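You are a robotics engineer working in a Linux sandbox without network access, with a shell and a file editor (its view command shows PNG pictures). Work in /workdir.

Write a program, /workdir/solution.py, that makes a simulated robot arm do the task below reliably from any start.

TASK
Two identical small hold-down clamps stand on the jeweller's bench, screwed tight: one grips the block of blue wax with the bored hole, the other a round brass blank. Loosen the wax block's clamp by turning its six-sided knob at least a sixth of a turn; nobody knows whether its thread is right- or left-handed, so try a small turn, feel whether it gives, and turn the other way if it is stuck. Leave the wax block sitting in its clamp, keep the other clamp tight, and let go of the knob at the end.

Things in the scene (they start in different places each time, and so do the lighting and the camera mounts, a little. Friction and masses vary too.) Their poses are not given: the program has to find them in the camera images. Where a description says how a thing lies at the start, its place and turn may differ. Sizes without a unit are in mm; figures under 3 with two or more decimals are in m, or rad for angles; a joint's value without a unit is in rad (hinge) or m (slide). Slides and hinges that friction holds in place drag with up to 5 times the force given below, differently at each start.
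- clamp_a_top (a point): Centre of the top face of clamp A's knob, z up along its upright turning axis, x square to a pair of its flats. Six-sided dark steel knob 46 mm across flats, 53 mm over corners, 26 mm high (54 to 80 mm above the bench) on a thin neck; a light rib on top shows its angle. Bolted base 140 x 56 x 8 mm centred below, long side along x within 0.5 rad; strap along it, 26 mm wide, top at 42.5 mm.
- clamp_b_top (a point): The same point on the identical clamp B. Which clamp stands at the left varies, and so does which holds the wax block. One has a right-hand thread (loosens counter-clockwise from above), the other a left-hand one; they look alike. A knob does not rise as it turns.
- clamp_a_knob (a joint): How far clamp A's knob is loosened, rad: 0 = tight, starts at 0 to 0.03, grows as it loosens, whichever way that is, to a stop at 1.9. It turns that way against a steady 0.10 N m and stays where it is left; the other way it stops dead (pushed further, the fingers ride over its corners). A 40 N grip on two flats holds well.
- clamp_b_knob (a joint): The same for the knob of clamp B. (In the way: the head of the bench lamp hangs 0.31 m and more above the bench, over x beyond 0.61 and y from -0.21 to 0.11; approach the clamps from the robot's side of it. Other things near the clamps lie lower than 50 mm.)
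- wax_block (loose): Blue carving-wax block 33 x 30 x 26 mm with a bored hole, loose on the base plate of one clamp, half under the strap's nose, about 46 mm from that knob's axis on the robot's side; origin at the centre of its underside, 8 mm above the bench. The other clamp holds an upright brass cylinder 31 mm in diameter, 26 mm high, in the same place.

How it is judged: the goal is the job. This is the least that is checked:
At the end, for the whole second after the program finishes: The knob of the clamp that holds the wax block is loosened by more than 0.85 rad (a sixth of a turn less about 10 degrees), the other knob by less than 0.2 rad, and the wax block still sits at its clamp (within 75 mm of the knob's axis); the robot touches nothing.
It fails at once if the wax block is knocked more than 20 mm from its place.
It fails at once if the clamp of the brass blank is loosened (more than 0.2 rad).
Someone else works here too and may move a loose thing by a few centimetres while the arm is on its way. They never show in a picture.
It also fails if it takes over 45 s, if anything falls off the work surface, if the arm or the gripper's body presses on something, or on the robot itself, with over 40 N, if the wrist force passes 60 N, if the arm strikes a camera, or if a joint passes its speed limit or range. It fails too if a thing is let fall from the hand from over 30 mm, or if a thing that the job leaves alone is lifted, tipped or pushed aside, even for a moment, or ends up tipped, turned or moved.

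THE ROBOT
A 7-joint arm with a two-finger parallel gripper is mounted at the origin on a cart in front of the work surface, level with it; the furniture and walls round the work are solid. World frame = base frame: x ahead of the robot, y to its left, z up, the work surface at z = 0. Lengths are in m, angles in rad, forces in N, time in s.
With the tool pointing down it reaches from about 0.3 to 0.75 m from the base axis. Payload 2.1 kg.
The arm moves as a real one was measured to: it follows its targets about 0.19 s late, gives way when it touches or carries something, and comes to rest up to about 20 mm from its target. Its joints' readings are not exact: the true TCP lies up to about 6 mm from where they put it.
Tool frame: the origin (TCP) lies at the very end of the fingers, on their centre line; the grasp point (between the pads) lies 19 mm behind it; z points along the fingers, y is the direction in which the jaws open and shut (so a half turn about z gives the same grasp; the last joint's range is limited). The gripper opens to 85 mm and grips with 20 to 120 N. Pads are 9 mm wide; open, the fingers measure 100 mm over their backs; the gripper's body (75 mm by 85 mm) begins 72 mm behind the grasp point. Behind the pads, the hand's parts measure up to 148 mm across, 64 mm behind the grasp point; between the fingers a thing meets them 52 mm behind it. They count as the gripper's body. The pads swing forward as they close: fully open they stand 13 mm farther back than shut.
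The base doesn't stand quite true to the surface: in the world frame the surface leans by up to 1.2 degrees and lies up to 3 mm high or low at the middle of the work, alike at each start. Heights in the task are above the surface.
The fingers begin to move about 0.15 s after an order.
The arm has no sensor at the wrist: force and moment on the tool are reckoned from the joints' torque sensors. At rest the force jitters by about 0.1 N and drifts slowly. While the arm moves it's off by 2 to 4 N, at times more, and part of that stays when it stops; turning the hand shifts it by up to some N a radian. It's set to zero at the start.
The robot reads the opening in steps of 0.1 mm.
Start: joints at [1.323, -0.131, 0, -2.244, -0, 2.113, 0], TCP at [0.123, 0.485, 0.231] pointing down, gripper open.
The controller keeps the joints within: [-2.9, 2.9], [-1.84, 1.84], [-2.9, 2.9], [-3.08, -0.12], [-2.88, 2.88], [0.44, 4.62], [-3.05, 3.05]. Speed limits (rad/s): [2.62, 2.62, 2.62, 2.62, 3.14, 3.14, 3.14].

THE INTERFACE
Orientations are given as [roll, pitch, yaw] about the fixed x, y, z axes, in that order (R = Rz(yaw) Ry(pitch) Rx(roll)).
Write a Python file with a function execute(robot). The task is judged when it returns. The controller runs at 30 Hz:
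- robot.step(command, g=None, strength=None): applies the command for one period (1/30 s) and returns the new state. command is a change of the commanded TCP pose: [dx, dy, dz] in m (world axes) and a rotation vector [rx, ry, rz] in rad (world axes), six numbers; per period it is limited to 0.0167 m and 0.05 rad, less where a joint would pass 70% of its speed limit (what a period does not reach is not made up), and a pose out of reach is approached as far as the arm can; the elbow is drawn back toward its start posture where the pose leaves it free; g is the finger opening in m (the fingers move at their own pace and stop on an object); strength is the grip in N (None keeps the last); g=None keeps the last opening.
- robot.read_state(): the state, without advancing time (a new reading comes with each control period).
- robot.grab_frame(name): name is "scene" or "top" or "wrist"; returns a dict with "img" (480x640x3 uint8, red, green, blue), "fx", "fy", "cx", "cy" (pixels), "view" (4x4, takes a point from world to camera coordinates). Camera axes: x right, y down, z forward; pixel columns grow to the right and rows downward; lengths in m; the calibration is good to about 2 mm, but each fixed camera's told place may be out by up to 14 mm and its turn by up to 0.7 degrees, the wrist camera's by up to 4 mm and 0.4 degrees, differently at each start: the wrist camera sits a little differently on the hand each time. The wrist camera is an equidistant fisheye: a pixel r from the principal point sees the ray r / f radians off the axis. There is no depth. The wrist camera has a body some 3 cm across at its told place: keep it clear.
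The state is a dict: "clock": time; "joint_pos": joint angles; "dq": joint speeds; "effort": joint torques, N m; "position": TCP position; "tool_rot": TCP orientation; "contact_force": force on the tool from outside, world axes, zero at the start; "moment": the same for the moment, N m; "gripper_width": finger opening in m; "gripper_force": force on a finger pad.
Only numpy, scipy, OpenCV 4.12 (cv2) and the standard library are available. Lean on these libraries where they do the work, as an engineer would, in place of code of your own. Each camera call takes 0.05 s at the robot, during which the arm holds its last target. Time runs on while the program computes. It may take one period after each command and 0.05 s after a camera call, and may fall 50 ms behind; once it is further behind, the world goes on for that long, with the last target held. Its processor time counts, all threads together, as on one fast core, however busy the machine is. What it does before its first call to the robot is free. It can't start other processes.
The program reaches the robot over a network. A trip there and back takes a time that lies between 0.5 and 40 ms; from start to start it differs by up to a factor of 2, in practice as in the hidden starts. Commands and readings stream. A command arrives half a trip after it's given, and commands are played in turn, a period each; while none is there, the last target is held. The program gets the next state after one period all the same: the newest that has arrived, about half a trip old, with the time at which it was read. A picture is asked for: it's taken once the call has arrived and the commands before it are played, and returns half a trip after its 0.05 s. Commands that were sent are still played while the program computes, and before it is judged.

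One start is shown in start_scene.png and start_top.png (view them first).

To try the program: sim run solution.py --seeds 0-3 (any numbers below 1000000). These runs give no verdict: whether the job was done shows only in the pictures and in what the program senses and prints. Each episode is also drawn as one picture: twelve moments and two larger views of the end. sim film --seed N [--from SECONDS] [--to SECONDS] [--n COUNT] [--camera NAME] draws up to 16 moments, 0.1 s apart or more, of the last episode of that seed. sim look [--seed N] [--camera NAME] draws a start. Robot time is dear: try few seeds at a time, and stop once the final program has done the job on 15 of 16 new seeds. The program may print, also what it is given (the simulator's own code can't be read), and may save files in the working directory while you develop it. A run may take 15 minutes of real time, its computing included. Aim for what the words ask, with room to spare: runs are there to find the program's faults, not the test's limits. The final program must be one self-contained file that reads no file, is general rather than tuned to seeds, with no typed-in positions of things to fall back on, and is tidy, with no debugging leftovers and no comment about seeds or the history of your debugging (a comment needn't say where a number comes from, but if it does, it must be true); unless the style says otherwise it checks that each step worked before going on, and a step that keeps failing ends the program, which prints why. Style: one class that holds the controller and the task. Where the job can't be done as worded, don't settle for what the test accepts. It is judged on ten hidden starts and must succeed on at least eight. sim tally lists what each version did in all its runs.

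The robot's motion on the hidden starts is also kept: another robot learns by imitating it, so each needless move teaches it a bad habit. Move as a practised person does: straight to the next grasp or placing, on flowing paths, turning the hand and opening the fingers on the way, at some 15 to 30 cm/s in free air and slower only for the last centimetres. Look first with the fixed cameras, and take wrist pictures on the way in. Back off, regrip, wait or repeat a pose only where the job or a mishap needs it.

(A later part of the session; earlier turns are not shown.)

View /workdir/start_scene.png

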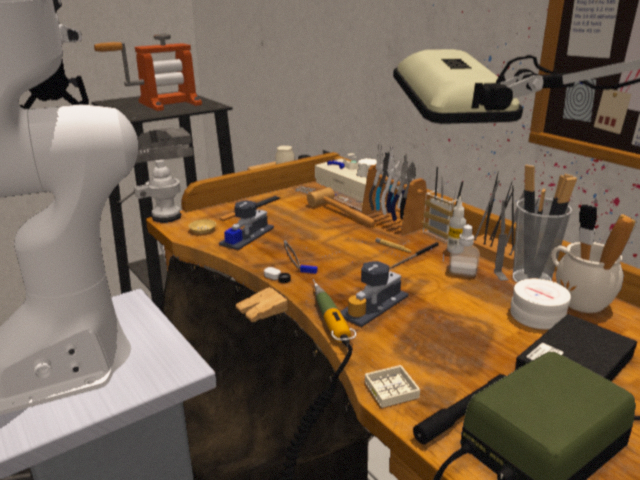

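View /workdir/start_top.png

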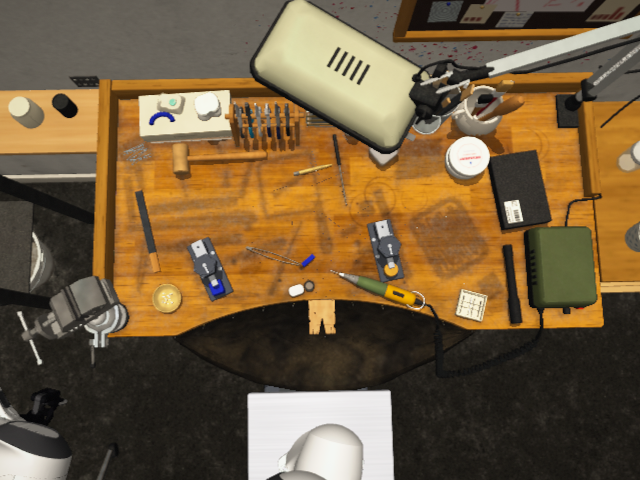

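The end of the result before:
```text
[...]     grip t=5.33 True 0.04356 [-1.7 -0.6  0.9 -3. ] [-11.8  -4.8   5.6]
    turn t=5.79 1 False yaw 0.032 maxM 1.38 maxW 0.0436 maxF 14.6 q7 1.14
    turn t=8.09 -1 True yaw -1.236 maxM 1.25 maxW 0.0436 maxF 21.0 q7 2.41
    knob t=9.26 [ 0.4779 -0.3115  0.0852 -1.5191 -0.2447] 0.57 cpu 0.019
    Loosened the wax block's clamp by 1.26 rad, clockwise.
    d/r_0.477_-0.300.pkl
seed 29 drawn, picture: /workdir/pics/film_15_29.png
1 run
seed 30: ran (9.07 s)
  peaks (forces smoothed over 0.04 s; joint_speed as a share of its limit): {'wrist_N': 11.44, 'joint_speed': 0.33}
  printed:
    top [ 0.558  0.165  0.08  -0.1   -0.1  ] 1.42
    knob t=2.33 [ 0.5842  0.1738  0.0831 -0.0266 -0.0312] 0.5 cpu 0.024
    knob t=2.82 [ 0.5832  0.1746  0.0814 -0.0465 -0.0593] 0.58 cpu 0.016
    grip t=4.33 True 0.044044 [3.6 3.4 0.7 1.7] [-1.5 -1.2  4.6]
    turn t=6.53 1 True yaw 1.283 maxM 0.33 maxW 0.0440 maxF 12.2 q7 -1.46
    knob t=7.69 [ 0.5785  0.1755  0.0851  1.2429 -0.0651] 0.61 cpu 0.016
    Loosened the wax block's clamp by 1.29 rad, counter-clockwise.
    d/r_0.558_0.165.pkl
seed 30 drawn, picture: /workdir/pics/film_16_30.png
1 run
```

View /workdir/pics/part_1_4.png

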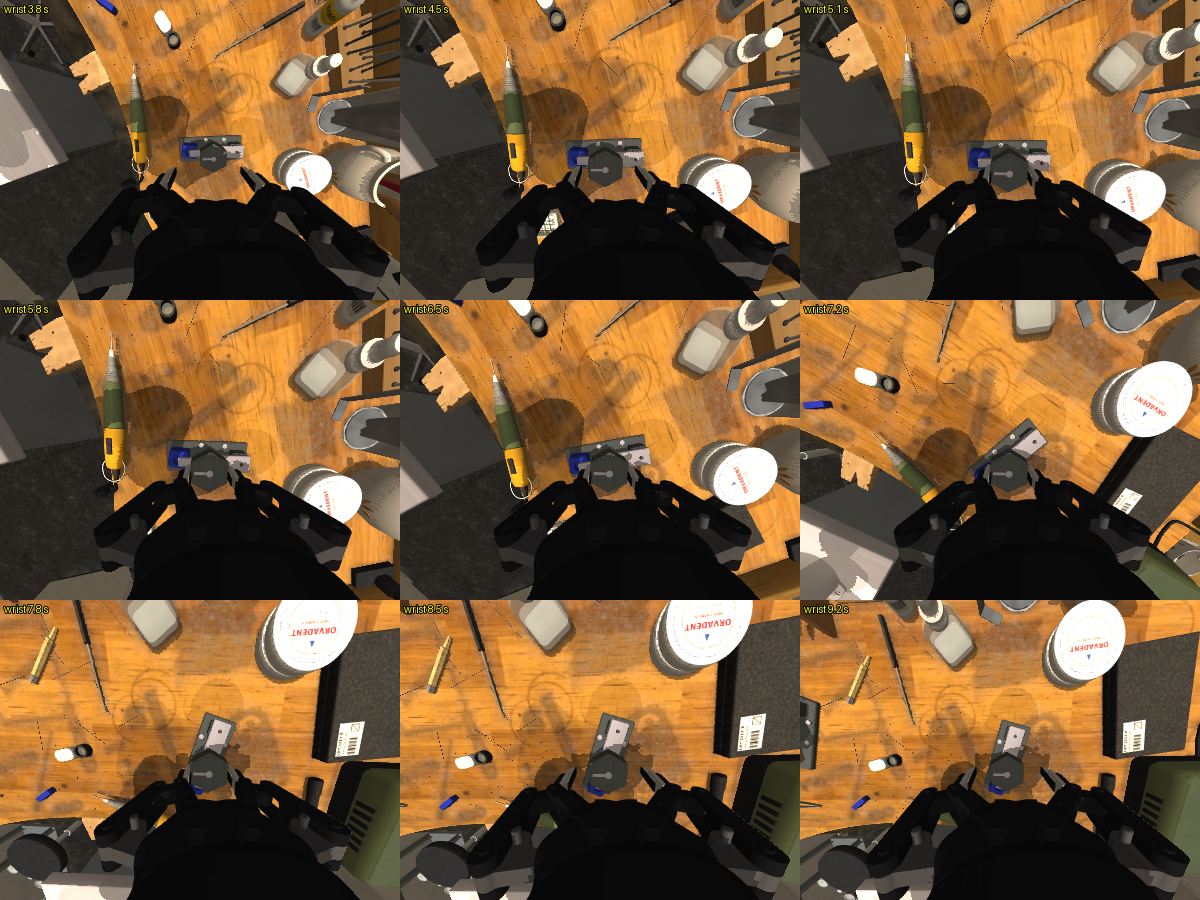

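```bash
cd /workdir; cat solution.py dbg_tail.py > dbg.py; sim run dbg.py --seeds 24-25
cp dbg.py fault.py; cat >> fault.py <<'E'
Base=Dbg
class Dbg(Base):
    looks=0; n=0
    def find_knob(s,*a):
        r=Base.find_knob(s,*a); s.looks+=1
        return (r[0],0.) if s.looks<=2 else r
    def loosen(s,*a):
        s.n+=1; s.TURN=0.6 if s.n==1 else ClampLoosener.TURN
        Base.loosen(s,*a)
E
sim run fault.py --seeds 12
python3 - <<'E'
import pickle,glob,numpy as np
for n in sorted(glob.glob('d/r_*')):
    L=pickle.load(open(n,'rb'))['log']; m=[l for l in L if l[0]=='app'][-1][4]['moment'][2]
    i=[k for k,l in enumerate(L) if l[0].startswith('turn')][0]; o=L[i-1][2][3]
    j=[k for k,l in enumerate(L) if l[0]=='go'][0]
    d=-1 if L[j-1][0]=='turn-1' else 1
    T=[l for l in L[:j] if l[0]=='turn%d'%d and d*(l[2][3]-o)<.17]
    print(n,d,'trial max moment %.2f'%max(-d*(l[4]['moment'][2]-m) for l in T),'approach maxF %.1f'%max(np.linalg.norm(l[4]['contact_force']) for l in L if l[0]=='app'))
E
```

```bash
cd /workdir; sed -n '1,58p;165,400p' solution.py
```

```text
seed 24: ran (9.8 s)
  peaks (forces smoothed over 0.04 s; joint_speed as a share of its limit): {'wrist_N': 10.04, 'joint_speed': 0.33}
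  printed:
    top [ 0.543 -0.174  0.08  -0.3   -0.3  ] 1.49
    knob t=3.10 [ 0.5527 -0.1994  0.0844 -0.2987 -0.3095] 0.58 cpu 0.044
    knob t=3.58 [ 0.5525 -0.1992  0.0836 -0.333  -0.3048] 0.62 cpu 0.028
    grip t=5.05 True 0.043802 [ 5.3 -0.   1.   1.6] [-1.5  0.2  5.7]
    turn t=7.25 1 True yaw 1.288 maxM 0.17 maxW 0.0438 maxF 8.0 q7 -0.78
    knob t=8.42 [ 0.5548 -0.2019  0.0836  1.003  -0.3011] 0.62 cpu 0.027
    Loosened the wax block's clamp by 1.34 rad, counter-clockwise.
    d/r_0.543_-0.174.pkl
seed 25: ran (11.13 s)
  peaks (forces smoothed over 0.04 s; joint_speed as a share of its limit): {'wrist_N': 10.96, 'joint_speed': 0.33}
  printed:
    top [ 0.57  -0.237  0.08  -0.3   -0.3  ] 1.37
    knob t=3.29 [ 0.5841 -0.245   0.0864 -0.2194 -0.2448] 0.56 cpu 0.038
    knob t=3.79 [ 0.5842 -0.2456  0.085  -0.2541 -0.2368] 0.58 cpu 0.027
    grip t=5.29 True 0.043681 [5.1 0.2 1.  2.1] [-2.9  3.1  2.7]
    turn t=7.49 1 True yaw 1.283 maxM 0.27 maxW 0.0437 maxF 11.9 q7 -0.89
    knob t=8.66 [ 0.5865 -0.2431  0.0848  1.045  -0.2391] 0.41 cpu 0.026
    knob t=9.03 [ 0.5868 -0.2434  0.0843  1.0318 -0.2336] 0.37 cpu 0.052
    knob t=9.39 [ 0.5861 -0.2421  0.0814  1.1923 -0.2431] 0.37 cpu 0.048
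    knob t=9.76 [ 0.5863 -0.2434  0.0856  1.0538 -0.2491] 0.41 cpu 0.056
    Stopped the wrist camera cannot make out the knob
    d/r_0.570_-0.237.pkl
seed 24 drawn, picture: /workdir/pics/film_18_24.png
seed 25 drawn, picture: /workdir/pics/film_18_25.png
2 run
seed 12: ran (14.66 s)
  peaks (forces smoothed over 0.04 s; joint_speed as a share of its limit): {'wrist_N': 13.46, 'joint_speed': 0.3}
  printed:
    top [ 0.531 -0.195  0.08  -0.2   -0.2  ] 1.43
    knob t=3.13 [ 0.5358 -0.2099  0.0897 -0.1943 -0.2133] 0.57 cpu 0.043
    knob t=3.61 [ 0.5356 -0.2104  0.0874 -0.177  -0.2078] 0.62 cpu 0.028
    knob t=3.99 [ 0.536  -0.2102  0.0871 -0.1856 -0.2116] 0.62 cpu 0.063
    grip t=5.53 True 0.04356 [ 0.   0.1  0.2 -0.3] [-4.2  2.2  3.8]
    turn t=7.10 1 True yaw 0.567 maxM 0.32 maxW 0.0436 maxF 9.8 q7 0.79
    knob t=8.27 [ 0.5358 -0.2104  0.0862  0.4004 -0.2186] 0.63 cpu 0.024
    grip t=10.38 True 0.043681 [-0.5  2.1  0.9 -0.2] [-0.7  3.4  6.4]
    turn t=12.11 1.0 True yaw 0.664 maxM 0.39 maxW 0.0437 maxF 11.8 q7 0.16
    knob t=13.28 [ 0.5357 -0.2099  0.0867  1.078  -0.2176] 0.62 cpu 0.024
    Loosened the wax block's clamp by 1.26 rad, counter-clockwise.
    d/r_0.531_-0.195.pkl
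seed 12 drawn, picture: /workdir/pics/film_19_12.png
1 run
d/r_0.456_-0.171.pkl 1 trial max moment 0.46 approach maxF 7.6
d/r_0.462_-0.168.pkl 1 trial max moment 0.44 approach maxF 4.9
d/r_0.477_-0.300.pkl -1 trial max moment 0.71 approach maxF 12.2
d/r_0.489_-0.234.pkl -1 trial max moment 0.34 approach maxF 10.5
d/r_0.504_-0.123.pkl -1 trial max moment 0.43 approach maxF 3.7
d/r_0.510_0.309.pkl -1 trial max moment 0.36 approach maxF 3.9
d/r_0.531_-0.195.pkl 1 trial max moment 0.22 approach maxF 4.6
d/r_0.531_-0.198.pkl -1 trial max moment 0.45 approach maxF 4.6
d/r_0.537_0.246.pkl -1 trial max moment 0.38 approach maxF 5.5
d/r_0.543_-0.096.pkl -1 trial max moment 0.23 approach maxF 4.5
d/r_0.543_-0.174.pkl 1 trial max moment 0.17 approach maxF 4.3
d/r_0.546_0.006.pkl -1 trial max moment 0.45 approach maxF 8.3
d/r_0.558_0.165.pkl 1 trial max moment 0.33 approach maxF 3.0
d/r_0.570_-0.237.pkl 1 trial max moment 0.27 approach maxF 4.3
```

```text
"""Loosen the hold-down clamp that grips the blue wax block.

The top camera picks the clamp, the wrist camera places its knob on the way in,
and the moment on the tool tells which way the thread gives.
A hand pose is [x, y, z, yaw], with the fingers pointing down.
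"""
import cv2
import numpy as np
from numpy.lib.stride_tricks import sliding_window_view
from scipy.interpolate import BPoly
from scipy.optimize import minimize
from scipy.spatial.transform import Rotation


class ClampLoosener:
    # Scene
    KNOB_TOP = 0.080
    KNOB_FLATS = 0.046
    ABOVE_TOP = {"flats": -0.001, "rib": 0.001, "base": -0.072}  # heights of the outlines
    BASE_HALF = (0.070, 0.028)
    WAX_OFFSET = 0.046
    LAMP_X, LAMP_LEFT = 0.61, 0.11
    SIXTH = np.pi / 3

    # Arm
    DT = 1 / 30
    LAG = 0.225              # from giving a target to reading it back
    SPEED = 0.28
    TRIM_GAIN = 2.2
    WRIST_RADIUS = 0.10      # swept by the boss on the last link, with a margin
    FORCE_LIMIT = 30.0

    # Grasp and turn
    OPEN, READY = 0.085, 0.072
    GRIP_DEPTH = 0.026
    GRIP_FORCE = 60.0
    TURN = SIXTH + 0.27
    TRIAL_TURN = 0.16        # a knob that follows this far is giving
    TRIAL_RATE, TURN_RATE = 0.35, 1.1
    STUCK_MOMENT = 1.2       # well above the thread's drag of at most 0.5 N m
    JAMMED_MOMENT = 2.6      # later in the turn, when the reading's zero has drifted
    HOLD_FORCE_LIMIT = 40.0

    # Least scores at which a picture is believed
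    MIN_CLAMP_SCORE = 0.95
    MIN_WAX_SHARE = 0.15
    MIN_KNOB_SCORE = 0.42

    def __init__(self, robot):
        self.robot = robot
        self.edges = self.clamp_edges()
        self.state = robot.read_state()
        self.target = self.pose()
        self.history = [(self.state["clock"], *self.target)]
        self.sent_position = self.target[:3].copy()
        self.sent_rotation = self.rotation()
        self.trim = np.zeros(6)  # added to the target to cancel the arm's sag
        self.clamp = None        # knob top x, y, z, knob angle, base angle
                angle = clamp[4] if part == "base" else clamp[3]
                p = pairs * np.exp(1j * angle) + complex(*clamp[:2])
                points = np.dstack([p.real, p.imag, np.full(p.shape, clamp[2] + self.ABOVE_TOP[part])])
                total += self.edge_score(part, *self.sample(frame, image, points))
            return -total / len(self.edges)

        simplex = coarse + np.vstack([np.zeros(5), np.diag([0.001, 0.001, 0.004, 0.04, 0.02])])
        fit = minimize(cost, coarse, method="Nelder-Mead",
                       options={"initial_simplex": simplex, "maxfev": 130})
        return fit.x, -fit.fun

    def look_at_knob(self, reach, swing):
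        """Update the clamp's pose from a wrist picture; tell whether it was seen."""
        clamp, score = self.find_knob(self.robot.grab_frame("wrist"), self.clamp, reach, swing)
        seen = score > self.MIN_KNOB_SCORE and abs(clamp[2] - self.KNOB_TOP) < 0.02
        if seen:
            self.clamp = clamp
        return seen

    # -------------------------------------------------------------- controller

    @staticmethod
    def pointing_down(yaw):
        return Rotation.from_euler("xyz", [np.pi, 0, yaw])

    @staticmethod
    def ease(u):
        u = np.clip(u, 0, 1)
        return u * u * (3 - 2 * u)

    def rotation(self):
        return Rotation.from_euler("xyz", self.state["tool_rot"])

    def pose(self):
        """The measured pose, its yaw unwrapped by the joint angles."""
        q = self.state["joint_pos"]
        yaw = np.unwrap([q[0] + q[2] - q[6], self.state["tool_rot"][2]])[1]
        return np.append(self.state["position"], yaw)

    def command(self, target, opening=None, trim_gain=0.0):
        """Send one period's target; with a gain (1/s), also trim out the following error."""
        if trim_gain:
            times, *columns = np.array(self.history[-20:]).T
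            due = np.array([np.interp(self.state["clock"] - self.LAG, times, c) for c in columns])
            twist = (self.pointing_down(due[3]) * self.rotation().inv()).as_rotvec()
            error = np.append(due[:3] - self.state["position"], twist)
            limit = np.repeat([0.025, 0.06], 3)
            self.trim = np.clip(self.trim + trim_gain * self.DT * error, -limit, limit)
        rotation = Rotation.from_rotvec(self.trim[3:]) * self.pointing_down(target[3])
        move = target[:3] + self.trim[:3] - self.sent_position
        turn = (rotation * self.sent_rotation.inv()).as_rotvec()
        move /= max(1, np.linalg.norm(move) / 0.014)
        turn /= max(1, np.linalg.norm(turn) / 0.048)
        self.sent_position += move
        self.sent_rotation = Rotation.from_rotvec(turn) * self.sent_rotation
        self.target = np.array(target)
        self.state = self.robot.step(np.append(move, turn), g=opening, strength=self.GRIP_FORCE)
        self.history.append((self.state["clock"], *target))

    def force(self):
        return np.linalg.norm(self.state["contact_force"])

    def check_clear(self):
        """Stop pushing and end the job if the arm has run into something."""
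        if self.force() > self.FORCE_LIMIT:
            here = self.pose()
            for _ in range(8):
                self.command(here)
            raise RuntimeError("the arm ran into something")

    def glide(self, points, duration, trim_gain=0.0):
        """Follow the Bezier curve from the present target over the given poses."""
        curve = BPoly(np.array([self.target, *points])[:, None], [0, 1])
        for u in np.linspace(0, 1, round(duration / self.DT) + 1)[1:]:
            self.command(curve(self.ease(u)), trim_gain=trim_gain)
            self.check_clear()

    # -------------------------------------------------------------------- task

    def grasp_pose(self, near_yaw):
        """The pose with the pads on two flats whose yaw is nearest the given one."""
        x, y, z, angle, _ = self.clamp
        yaw = angle + self.SIXTH / 2
        yaw += self.SIXTH * round((near_yaw - yaw) / self.SIXTH)
        return np.array([x, y, z - self.GRIP_DEPTH, yaw])

    def handy_yaw(self):
        """A yaw that leaves room to turn both ways, the last link's boss clear of the lamp."""
        x, y = self.clamp[:2]
        return np.arctan2(y, x) - (0.95 if y < self.LAMP_LEFT else 0.3)

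    def locate(self):
        for _ in range(3):
            self.clamp, score = self.find_wax_clamp(self.robot.grab_frame("top"))
            if score > self.MIN_CLAMP_SCORE:
                return
        raise RuntimeError("the top camera shows no clamp with a wax block")

    def approach_path(self, start, goal):
        """Lengths along, and points of, a curve that ends straight down on the knob.

        It first bends toward the middle, round the tall vise on the bench's corner.
        """
        x, y, z = goal[:3]
        points = [start[:3], start[:3] + [0.06, -0.22, 0.0],
                  [x - 0.16, min(0.7 * y + 0.05, 0.20), start[2]],
                  [x, y, z + 0.16], [x, y, z + 0.11], [x, y, z]]
        path = BPoly(np.array(points)[:, None], [0, 1])(np.linspace(0, 1, 300))
        return np.append(0, np.cumsum(np.linalg.norm(np.diff(path, axis=0), axis=1))), path

    def approach(self):
        """Sweep to the knob, bending the path to what the wrist camera sees on the way."""
        start = self.target
        planned = goal = self.grasp_pose(self.handy_yaw())
        lengths, path = self.approach_path(start, planned)
        looks = [0.12, 0.06]  # path left to go at each wrist picture
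        shift, shift_rate = np.zeros(4), np.zeros(4)
        left, speed, seen = lengths[-1], 0.0, False
        while left > 0:
            if looks and left < looks[0]:
                looks.pop(0)
                seen |= self.look_at_knob(*((0.01, 0.2) if seen else (0.04, 0.5)))
                if not (looks or seen):
                    self.search_from_rest()
                    speed = 0.0
                goal = self.grasp_pose(goal[3])
            speed = min(speed + 0.6 * self.DT, self.SPEED, 0.03 + 1.3 * left)
            left = max(left - speed * self.DT, 0)
            done = lengths[-1] - left
            yaw = start[3] + (planned[3] - start[3]) * self.ease(done / (lengths[-1] - 0.06))
            shift_rate += (64 * (goal - planned - shift) - 16 * shift_rate) * self.DT
            shift += shift_rate * self.DT
            pose = np.append([np.interp(done, lengths, axis) for axis in path.T], yaw)
            self.command(pose + shift, self.OPEN if looks else self.READY,
                         trim_gain=self.TRIM_GAIN if left < 0.12 else 0.0)
            self.check_clear()

    def search_from_rest(self):
        """Hold still and search a wider patch for a knob that was missed in passing."""
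        for _ in range(3):
            self.glide([self.target], 0.3)
            if self.look_at_knob(0.06, 0.6):
                return
        raise RuntimeError("the wrist camera cannot make out the knob")

    def grip(self):
        """Close on the knob; tell whether the pads lie on two flats."""
        goal = self.grasp_pose(self.target[3])
        for _ in range(30):
            if np.linalg.norm(self.pose()[:3] - goal[:3]) < 0.010:
                break
            self.command(goal, trim_gain=self.TRIM_GAIN)
            self.check_clear()
        else:
            return False
        for _ in range(45):
            before = self.state["gripper_width"]
            free = before > self.KNOB_FLATS + 0.012
            self.command(goal, 0.0, trim_gain=self.TRIM_GAIN if free else 0.0)
            width = self.state["gripper_width"]
            if self.state["gripper_force"] > 0.6 * self.GRIP_FORCE and before - width < 0.0002:
                return -0.005 < width - self.KNOB_FLATS < 0.002
        return False

    def turn(self, direction, angle, origin, rest_moment):
        """Turn gently, then on at full pace if the knob gives; tell whether it gave."""
        pose, rate = self.target.copy(), 0.0
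        pose[3] = origin  # drops any strain left from a try the other way
        seated_width = self.state["gripper_width"]
        for _ in range(240):
            gives = direction * (self.pose()[3] - origin) > self.TRIAL_TURN
            left = max(angle - direction * (pose[3] - origin), 0)
            if left < 1e-6 and abs(self.state["dq"][6]) < 0.15:
                break
            pace = self.TURN_RATE if gives else self.TRIAL_RATE
            rate = min(rate + 3.0 * self.DT, pace, np.sqrt(5.0 * left))
            pose[3] += direction * min(rate * self.DT, left)
            self.command(pose)
            resistance = -direction * (self.state["moment"][2] - rest_moment)
            riding_up = self.state["gripper_width"] > seated_width + 0.002
            limit = self.JAMMED_MOMENT if gives else self.STUCK_MOMENT
            if resistance > limit or riding_up or self.force() > self.HOLD_FORCE_LIMIT:
                break
        return gives

    def loosen(self, turned, rest_moment):
        """Go on the way the knob has turned; if it has not, try counter-clockwise first."""
        origin = self.pose()[3]
        directions = [np.sign(turned)] if abs(turned) > self.TRIAL_TURN else [1, -1]
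        for direction in directions:
            if self.turn(direction, self.TURN - abs(turned), origin, rest_moment):
                break
        self.clamp[3] += self.pose()[3] - origin

    def let_go(self):
        """Open and lift off; near the lamp also draw back, the knob passing between the pads."""
        for _ in range(45):
            self.command(self.target, self.OPEN)
            if self.state["gripper_width"] > self.KNOB_FLATS + 0.018:
                break
        else:
            raise RuntimeError("the fingers do not open")
        x, y, _, yaw = self.target
        back = max(x + self.WRIST_RADIUS - self.LAMP_X, 0) if y < self.LAMP_LEFT else 0
        above = self.target + [0, 0, 0.028, 0]
        away = above - back * np.cos(yaw) * np.array([np.cos(yaw), np.sin(yaw), 0, 0])
        self.glide([(self.target + above) / 2, away], 0.6)
        self.glide([away], self.LAG)

    def return_to_knob(self):
        """Come down on the knob again after a grip or a turn that fell short."""
        goal = self.grasp_pose(self.handy_yaw())
        turned_back = np.append(self.target[:3], goal[3])
        above = np.array([*goal[:2], self.target[2], goal[3]])
        self.glide([turned_back, above, goal], 1.2 + 1.2 * abs(goal[3] - self.target[3]),
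                   trim_gain=self.TRIM_GAIN)

    def run(self):
        self.locate()
        self.approach()
        tight_angle, turned = self.clamp[3], 0.0
        for attempt in range(3):
            if attempt:
                self.return_to_knob()
            rest_moment = self.state["moment"][2]
            gripped = self.grip()
            if gripped:
                self.loosen(turned, rest_moment)
            self.let_go()
            if not self.look_at_knob(0.012, 1.3):
                self.search_from_rest()
            turned = self.clamp[3] - tight_angle
            if abs(turned) >= self.SIXTH:
                way = "counter-clockwise" if turned > 0 else "clockwise"
                print(f"Loosened the wax block's clamp by {abs(turned):.2f} rad, {way}.")
                return
```

```bash
cd /workdir; python3 - <<'E'
import pickle,cv2
cv2.imwrite('m.png',pickle.load(open('d/r_0.570_-0.237.pkl','rb'))['fr'][3][0]['img'][...,::-1])
s=open('solution.py').read()
def rep(a,b):
    global s
    assert s.count(a)==1,a
    s=s.replace(a,b)
rep('''        """Open and lift off; near the lamp also draw back, the knob passing between the pads."""
''','')
rep('''do not open")
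''','''do not open")

    def lift_off(self):
        """Rise clear; near the lamp also draw back, the knob passing between the pads."""
''')
rep('''                self.search_from_rest()
            turned =''','''                self.search_from_rest()
            self.lift_off()
            turned =''')
rep('''                points = np.dstack([p.real, p.imag, np.full(p.shape, clamp[2] + self.ABOVE_TOP[part])])
''','''                z = np.full(p.shape, clamp[2] + self.ABOVE_TOP[part])
                points = np.dstack([p.real, p.imag, z])
''')
open('solution.py','w').write(s)
E
cat solution.py dbg_tail.py > dbg.py; sim run dbg.py --seeds 25;  sim run dbg.py --seeds 16
```

View /workdir/m.png

```text
seed 25: ran (10.04 s)
  peaks (forces smoothed over 0.04 s; joint_speed as a share of its limit): {'wrist_N': 10.96, 'joint_speed': 0.33}
  printed:
    top [ 0.57  -0.237  0.08  -0.3   -0.3  ] 1.37
    knob t=3.29 [ 0.5841 -0.245   0.0864 -0.2194 -0.2448] 0.56 cpu 0.033
    knob t=3.79 [ 0.5842 -0.2456  0.085  -0.2541 -0.2368] 0.58 cpu 0.022
    grip t=5.29 True 0.043681 [5.1 0.2 1.  2.1] [-2.9  3.1  2.7]
    turn t=7.49 1 True yaw 1.283 maxM 0.27 maxW 0.0437 maxF 11.9 q7 -0.89
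    knob t=7.83 [ 0.588  -0.2425  0.0856  1.064  -0.2345] 0.58 cpu 0.031
    Loosened the wax block's clamp by 1.32 rad, counter-clockwise.
    d/r_0.570_-0.237.pkl
seed 25 drawn, picture: /workdir/pics/film_20_25.png
1 run
seed 16: ran (10.12 s)
  peaks (forces smoothed over 0.04 s; joint_speed as a share of its limit): {'wrist_N': 14.02, 'joint_speed': 0.33}
  printed:
    top [ 0.552 -0.279  0.08   0.1    0.1  ] 1.45
    knob t=3.39 [ 0.5635 -0.276   0.0871  0.159   0.1213] 0.56 cpu 0.043
    knob t=3.87 [ 0.5629 -0.276   0.0859  0.1654  0.1272] 0.57 cpu 0.020
    grip t=5.37 True 0.04356 [ 0.9 -1.2  1.6 -3.9] [-4.3  6.7  1.1]
    turn t=7.57 1 True yaw 1.293 maxM 0.62 maxW 0.0436 maxF 10.0 q7 -0.31
    knob t=7.90 [ 0.566  -0.2723  0.0865  1.4696  0.1261] 0.57 cpu 0.020
    Loosened the wax block's clamp by 1.30 rad, counter-clockwise.
    d/r_0.552_-0.279.pkl
seed 16 drawn, picture: /workdir/pics/film_21_16.png
1 run
```

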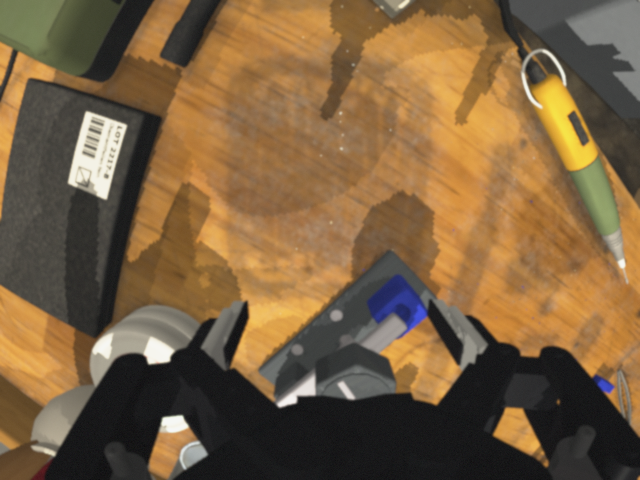

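```bash
cd /workdir; sim run solution.py --seeds 100-107
```

```text
seed 100: ran (8.85 s)
  peaks (forces smoothed over 0.04 s; joint_speed as a share of its limit): {'wrist_N': 11.58, 'joint_speed': 0.33}
  printed:
    Loosened the wax block's clamp by 1.30 rad, counter-clockwise.
seed 101: ran (9.56 s)
  peaks (forces smoothed over 0.04 s; joint_speed as a share of its limit): {'wrist_N': 11.78, 'joint_speed': 0.33}
  printed:
    Loosened the wax block's clamp by 1.33 rad, clockwise.
seed 102: ran (10.37 s)
  peaks (forces smoothed over 0.04 s; joint_speed as a share of its limit): {'wrist_N': 15.29, 'joint_speed': 0.34}
  printed:
    Loosened the wax block's clamp by 1.28 rad, clockwise.
seed 103: ran (9.9 s)
  peaks (forces smoothed over 0.04 s; joint_speed as a share of its limit): {'wrist_N': 16.67, 'joint_speed': 0.34}
  printed:
    Loosened the wax block's clamp by 1.29 rad, counter-clockwise.
seed 104: ran (8.89 s)
  peaks (forces smoothed over 0.04 s; joint_speed as a share of its limit): {'wrist_N': 12.23, 'joint_speed': 0.33}
  printed:
    Loosened the wax block's clamp by 1.35 rad, counter-clockwise.
seed 105: ran (10.59 s)
  peaks (forces smoothed over 0.04 s; joint_speed as a share of its limit): {'wrist_N': 15.86, 'joint_speed': 0.34}
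  printed:
    Loosened the wax block's clamp by 1.24 rad, clockwise.
seed 106: ran (9.58 s)
  peaks (forces smoothed over 0.04 s; joint_speed as a share of its limit): {'wrist_N': 10.74, 'joint_speed': 0.35}
  printed:
    Loosened the wax block's clamp by 1.23 rad, clockwise.
seed 107: ran (8.99 s)
  peaks (forces smoothed over 0.04 s; joint_speed as a share of its limit): {'wrist_N': 13.97, 'joint_speed': 0.34}
  printed:
    Loosened the wax block's clamp by 1.31 rad, counter-clockwise.
seed 100 drawn, picture: /workdir/pics/film_29_100.png
seed 101 drawn, picture: /workdir/pics/film_29_101.png
seed 102 drawn, picture: /workdir/pics/film_29_102.png
seed 103 drawn, picture: /workdir/pics/film_29_103.png
seed 104 drawn, picture: /workdir/pics/film_29_104.png
seed 105 drawn, picture: /workdir/pics/film_29_105.png
seed 106 drawn, picture: /workdir/pics/film_29_106.png
seed 107 drawn, picture: /workdir/pics/film_29_107.png
8 run
```

```bash
cd /workdir; sim run solution.py --seeds 108-115 | grep -v drawn; python3 -c "
import cv2,glob,numpy as np
I=[cv2.imread(glob.glob(f'pics/film_*_{s}.png')[0]) for s in range(100,116)]
T=[np.hstack([cv2.resize(i[830:1010,210:390],(270,270),interpolation=cv2.INTER_CUBIC),cv2.resize(i[820:980,730:1070],(574,270),interpolation=cv2.INTER_CUBIC)]) for i in I]
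for n,o in (('m.png',0),('m2.png',8)): cv2.imwrite(n,np.vstack([np.hstack(T[o+k:o+k+2]) for k in range(0,8,2)]))"; sim tally
```

View /workdir/m.png

View /workdir/m2.png

```text
seed 108: ran (9.51 s)
  peaks (forces smoothed over 0.04 s; joint_speed as a share of its limit): {'wrist_N': 13.15, 'joint_speed': 0.35}
  printed:
    Loosened the wax block's clamp by 1.29 rad, clockwise.
seed 109: ran (9.81 s)
  peaks (forces smoothed over 0.04 s; joint_speed as a share of its limit): {'wrist_N': 17.69, 'joint_speed': 0.33}
  printed:
    Loosened the wax block's clamp by 1.25 rad, counter-clockwise.
seed 110: ran (9.66 s)
  peaks (forces smoothed over 0.04 s; joint_speed as a share of its limit): {'wrist_N': 15.16, 'joint_speed': 0.33}
  printed:
    Loosened the wax block's clamp by 1.31 rad, counter-clockwise.
seed 111: ran (10.24 s)
  peaks (forces smoothed over 0.04 s; joint_speed as a share of its limit): {'wrist_N': 16.37, 'joint_speed': 0.35}
  printed:
    Loosened the wax block's clamp by 1.28 rad, clockwise.
seed 112: ran (8.92 s)
  peaks (forces smoothed over 0.04 s; joint_speed as a share of its limit): {'wrist_N': 15.34, 'joint_speed': 0.33}
  printed:
    Loosened the wax block's clamp by 1.31 rad, counter-clockwise.
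seed 113: ran (9.38 s)
  peaks (forces smoothed over 0.04 s; joint_speed as a share of its limit): {'wrist_N': 11.33, 'joint_speed': 0.34}
  printed:
    Loosened the wax block's clamp by 1.29 rad, clockwise.
seed 114: ran (9.68 s)
  peaks (forces smoothed over 0.04 s; joint_speed as a share of its limit): {'wrist_N': 14.98, 'joint_speed': 0.34}
  printed:
    Loosened the wax block's clamp by 1.27 rad, clockwise.
seed 115: ran (9.41 s)
  peaks (forces smoothed over 0.04 s; joint_speed as a share of its limit): {'wrist_N': 10.24, 'joint_speed': 0.33}
  printed:
    Loosened the wax block's clamp by 1.24 rad, clockwise.
8 run
version 1, probe.py: 1 runs, on seeds 0; peak wrist force 0 N, highest fall 0 mm, largest shift of a thing to be left alone 0 mm
version 2, probe.py: 3 runs, on seeds 0-2; peak wrist force 11 N, highest fall 0 mm, largest shift of a thing to be left alone 0 mm
version 3, probe2.py: 1 runs, on seeds 2; peak wrist force 16 N, highest fall 0 mm, largest shift of a thing to be left alone 0 mm
version 4, dbg.py: 2 runs, on seeds 1-2; peak wrist force 12 N, highest fall 0 mm, largest shift of a thing to be left alone 0 mm
version 5, dbg.py: 4 runs, on seeds 3-6; peak wrist force 18 N, highest fall 0 mm, largest shift of a thing to be left alone 0 mm
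version 6, dbg.py: 7 runs, on seeds 10,19,24-26,29-30; peak wrist force 16 N, highest fall 0 mm, largest shift of a thing to be left alone 0 mm
version 7, fault.py: 1 runs, on seeds 12; peak wrist force 14 N, highest fall 0 mm, largest shift of a thing to be left alone 0 mm
version 8, dbg.py: 2 runs, on seeds 16,25; peak wrist force 14 N, highest fall 0 mm, largest shift of a thing to be left alone 0 mm
version 9, solution.py as it stands: 16 runs, on seeds 100-115; peak wrist force 18 N, highest fall 0 mm, largest shift of a thing to be left alone 0 mm
```

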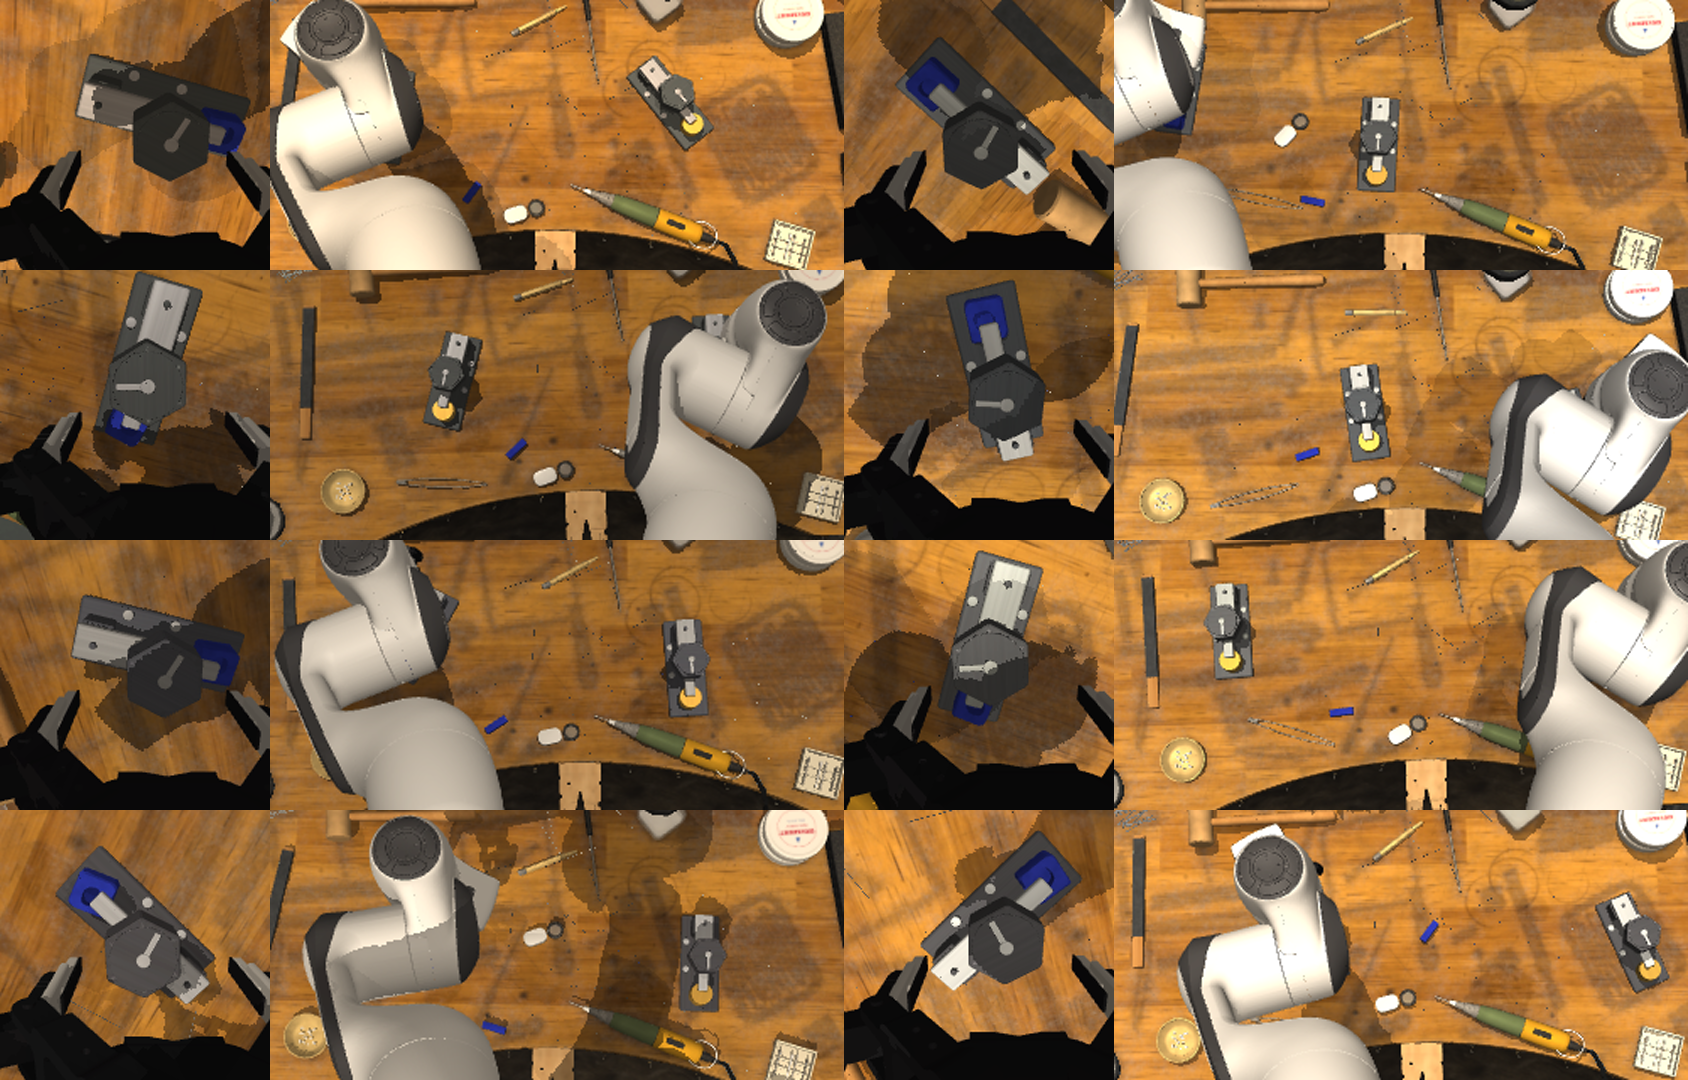

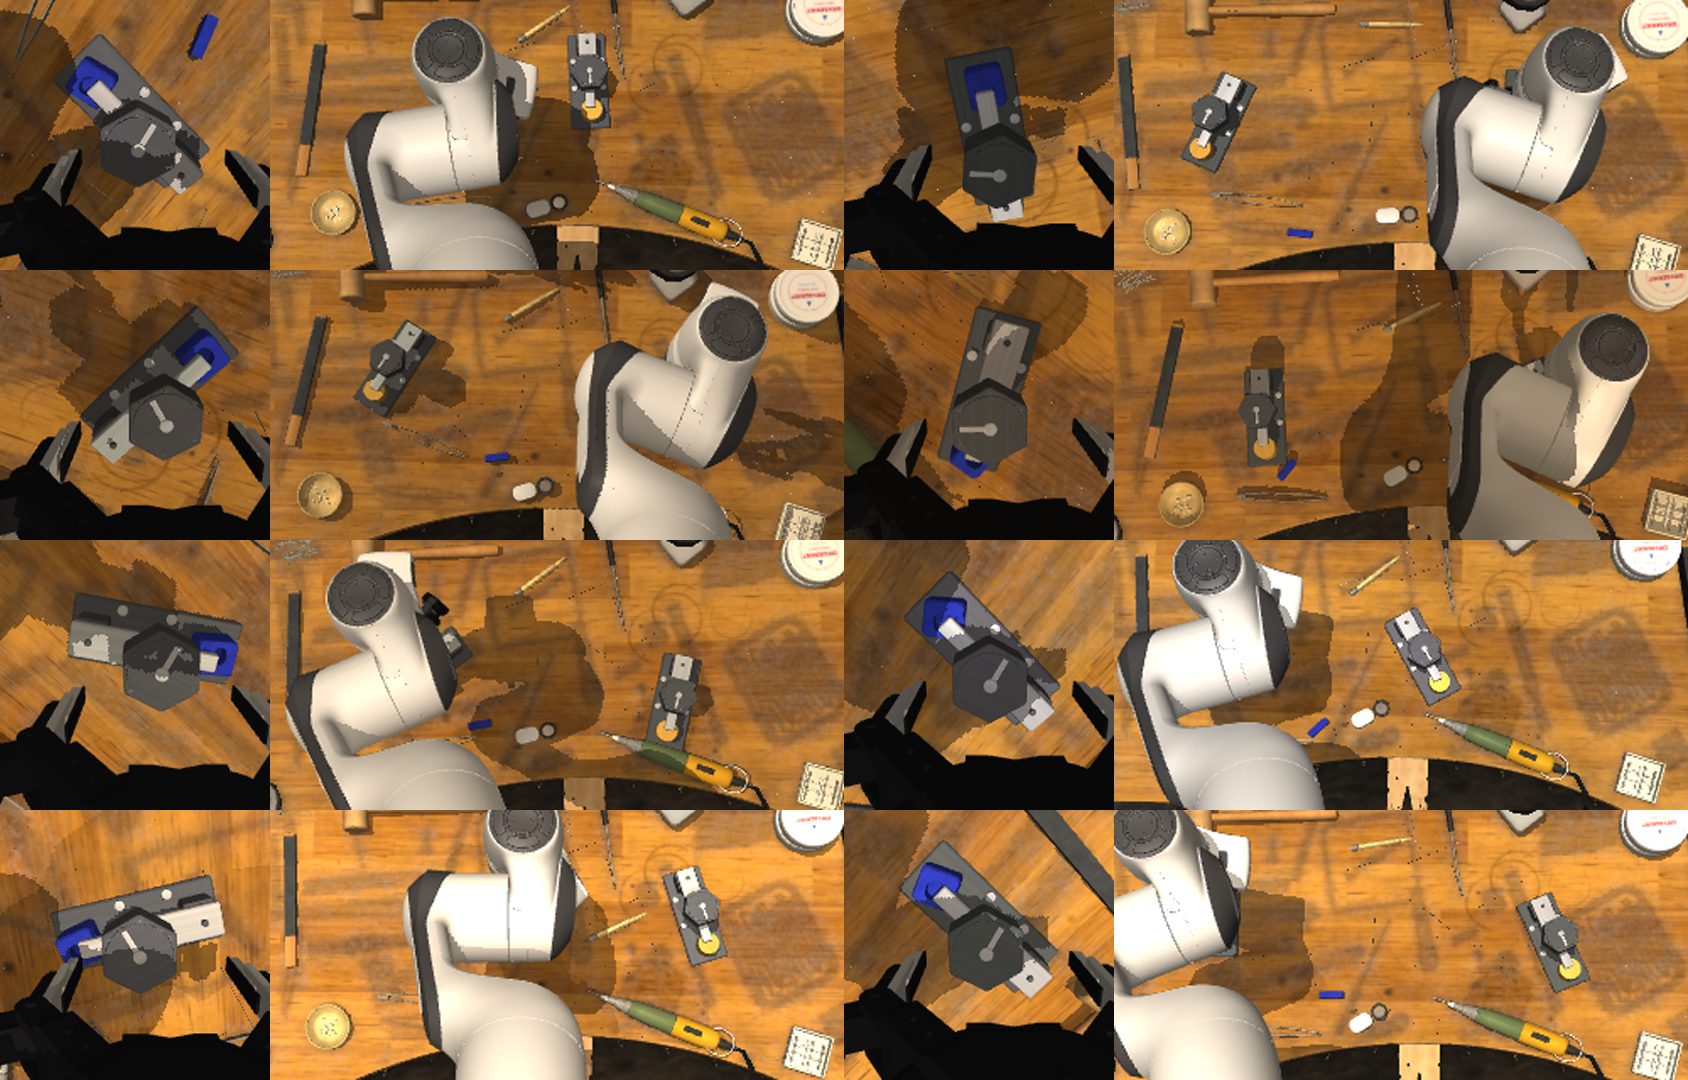

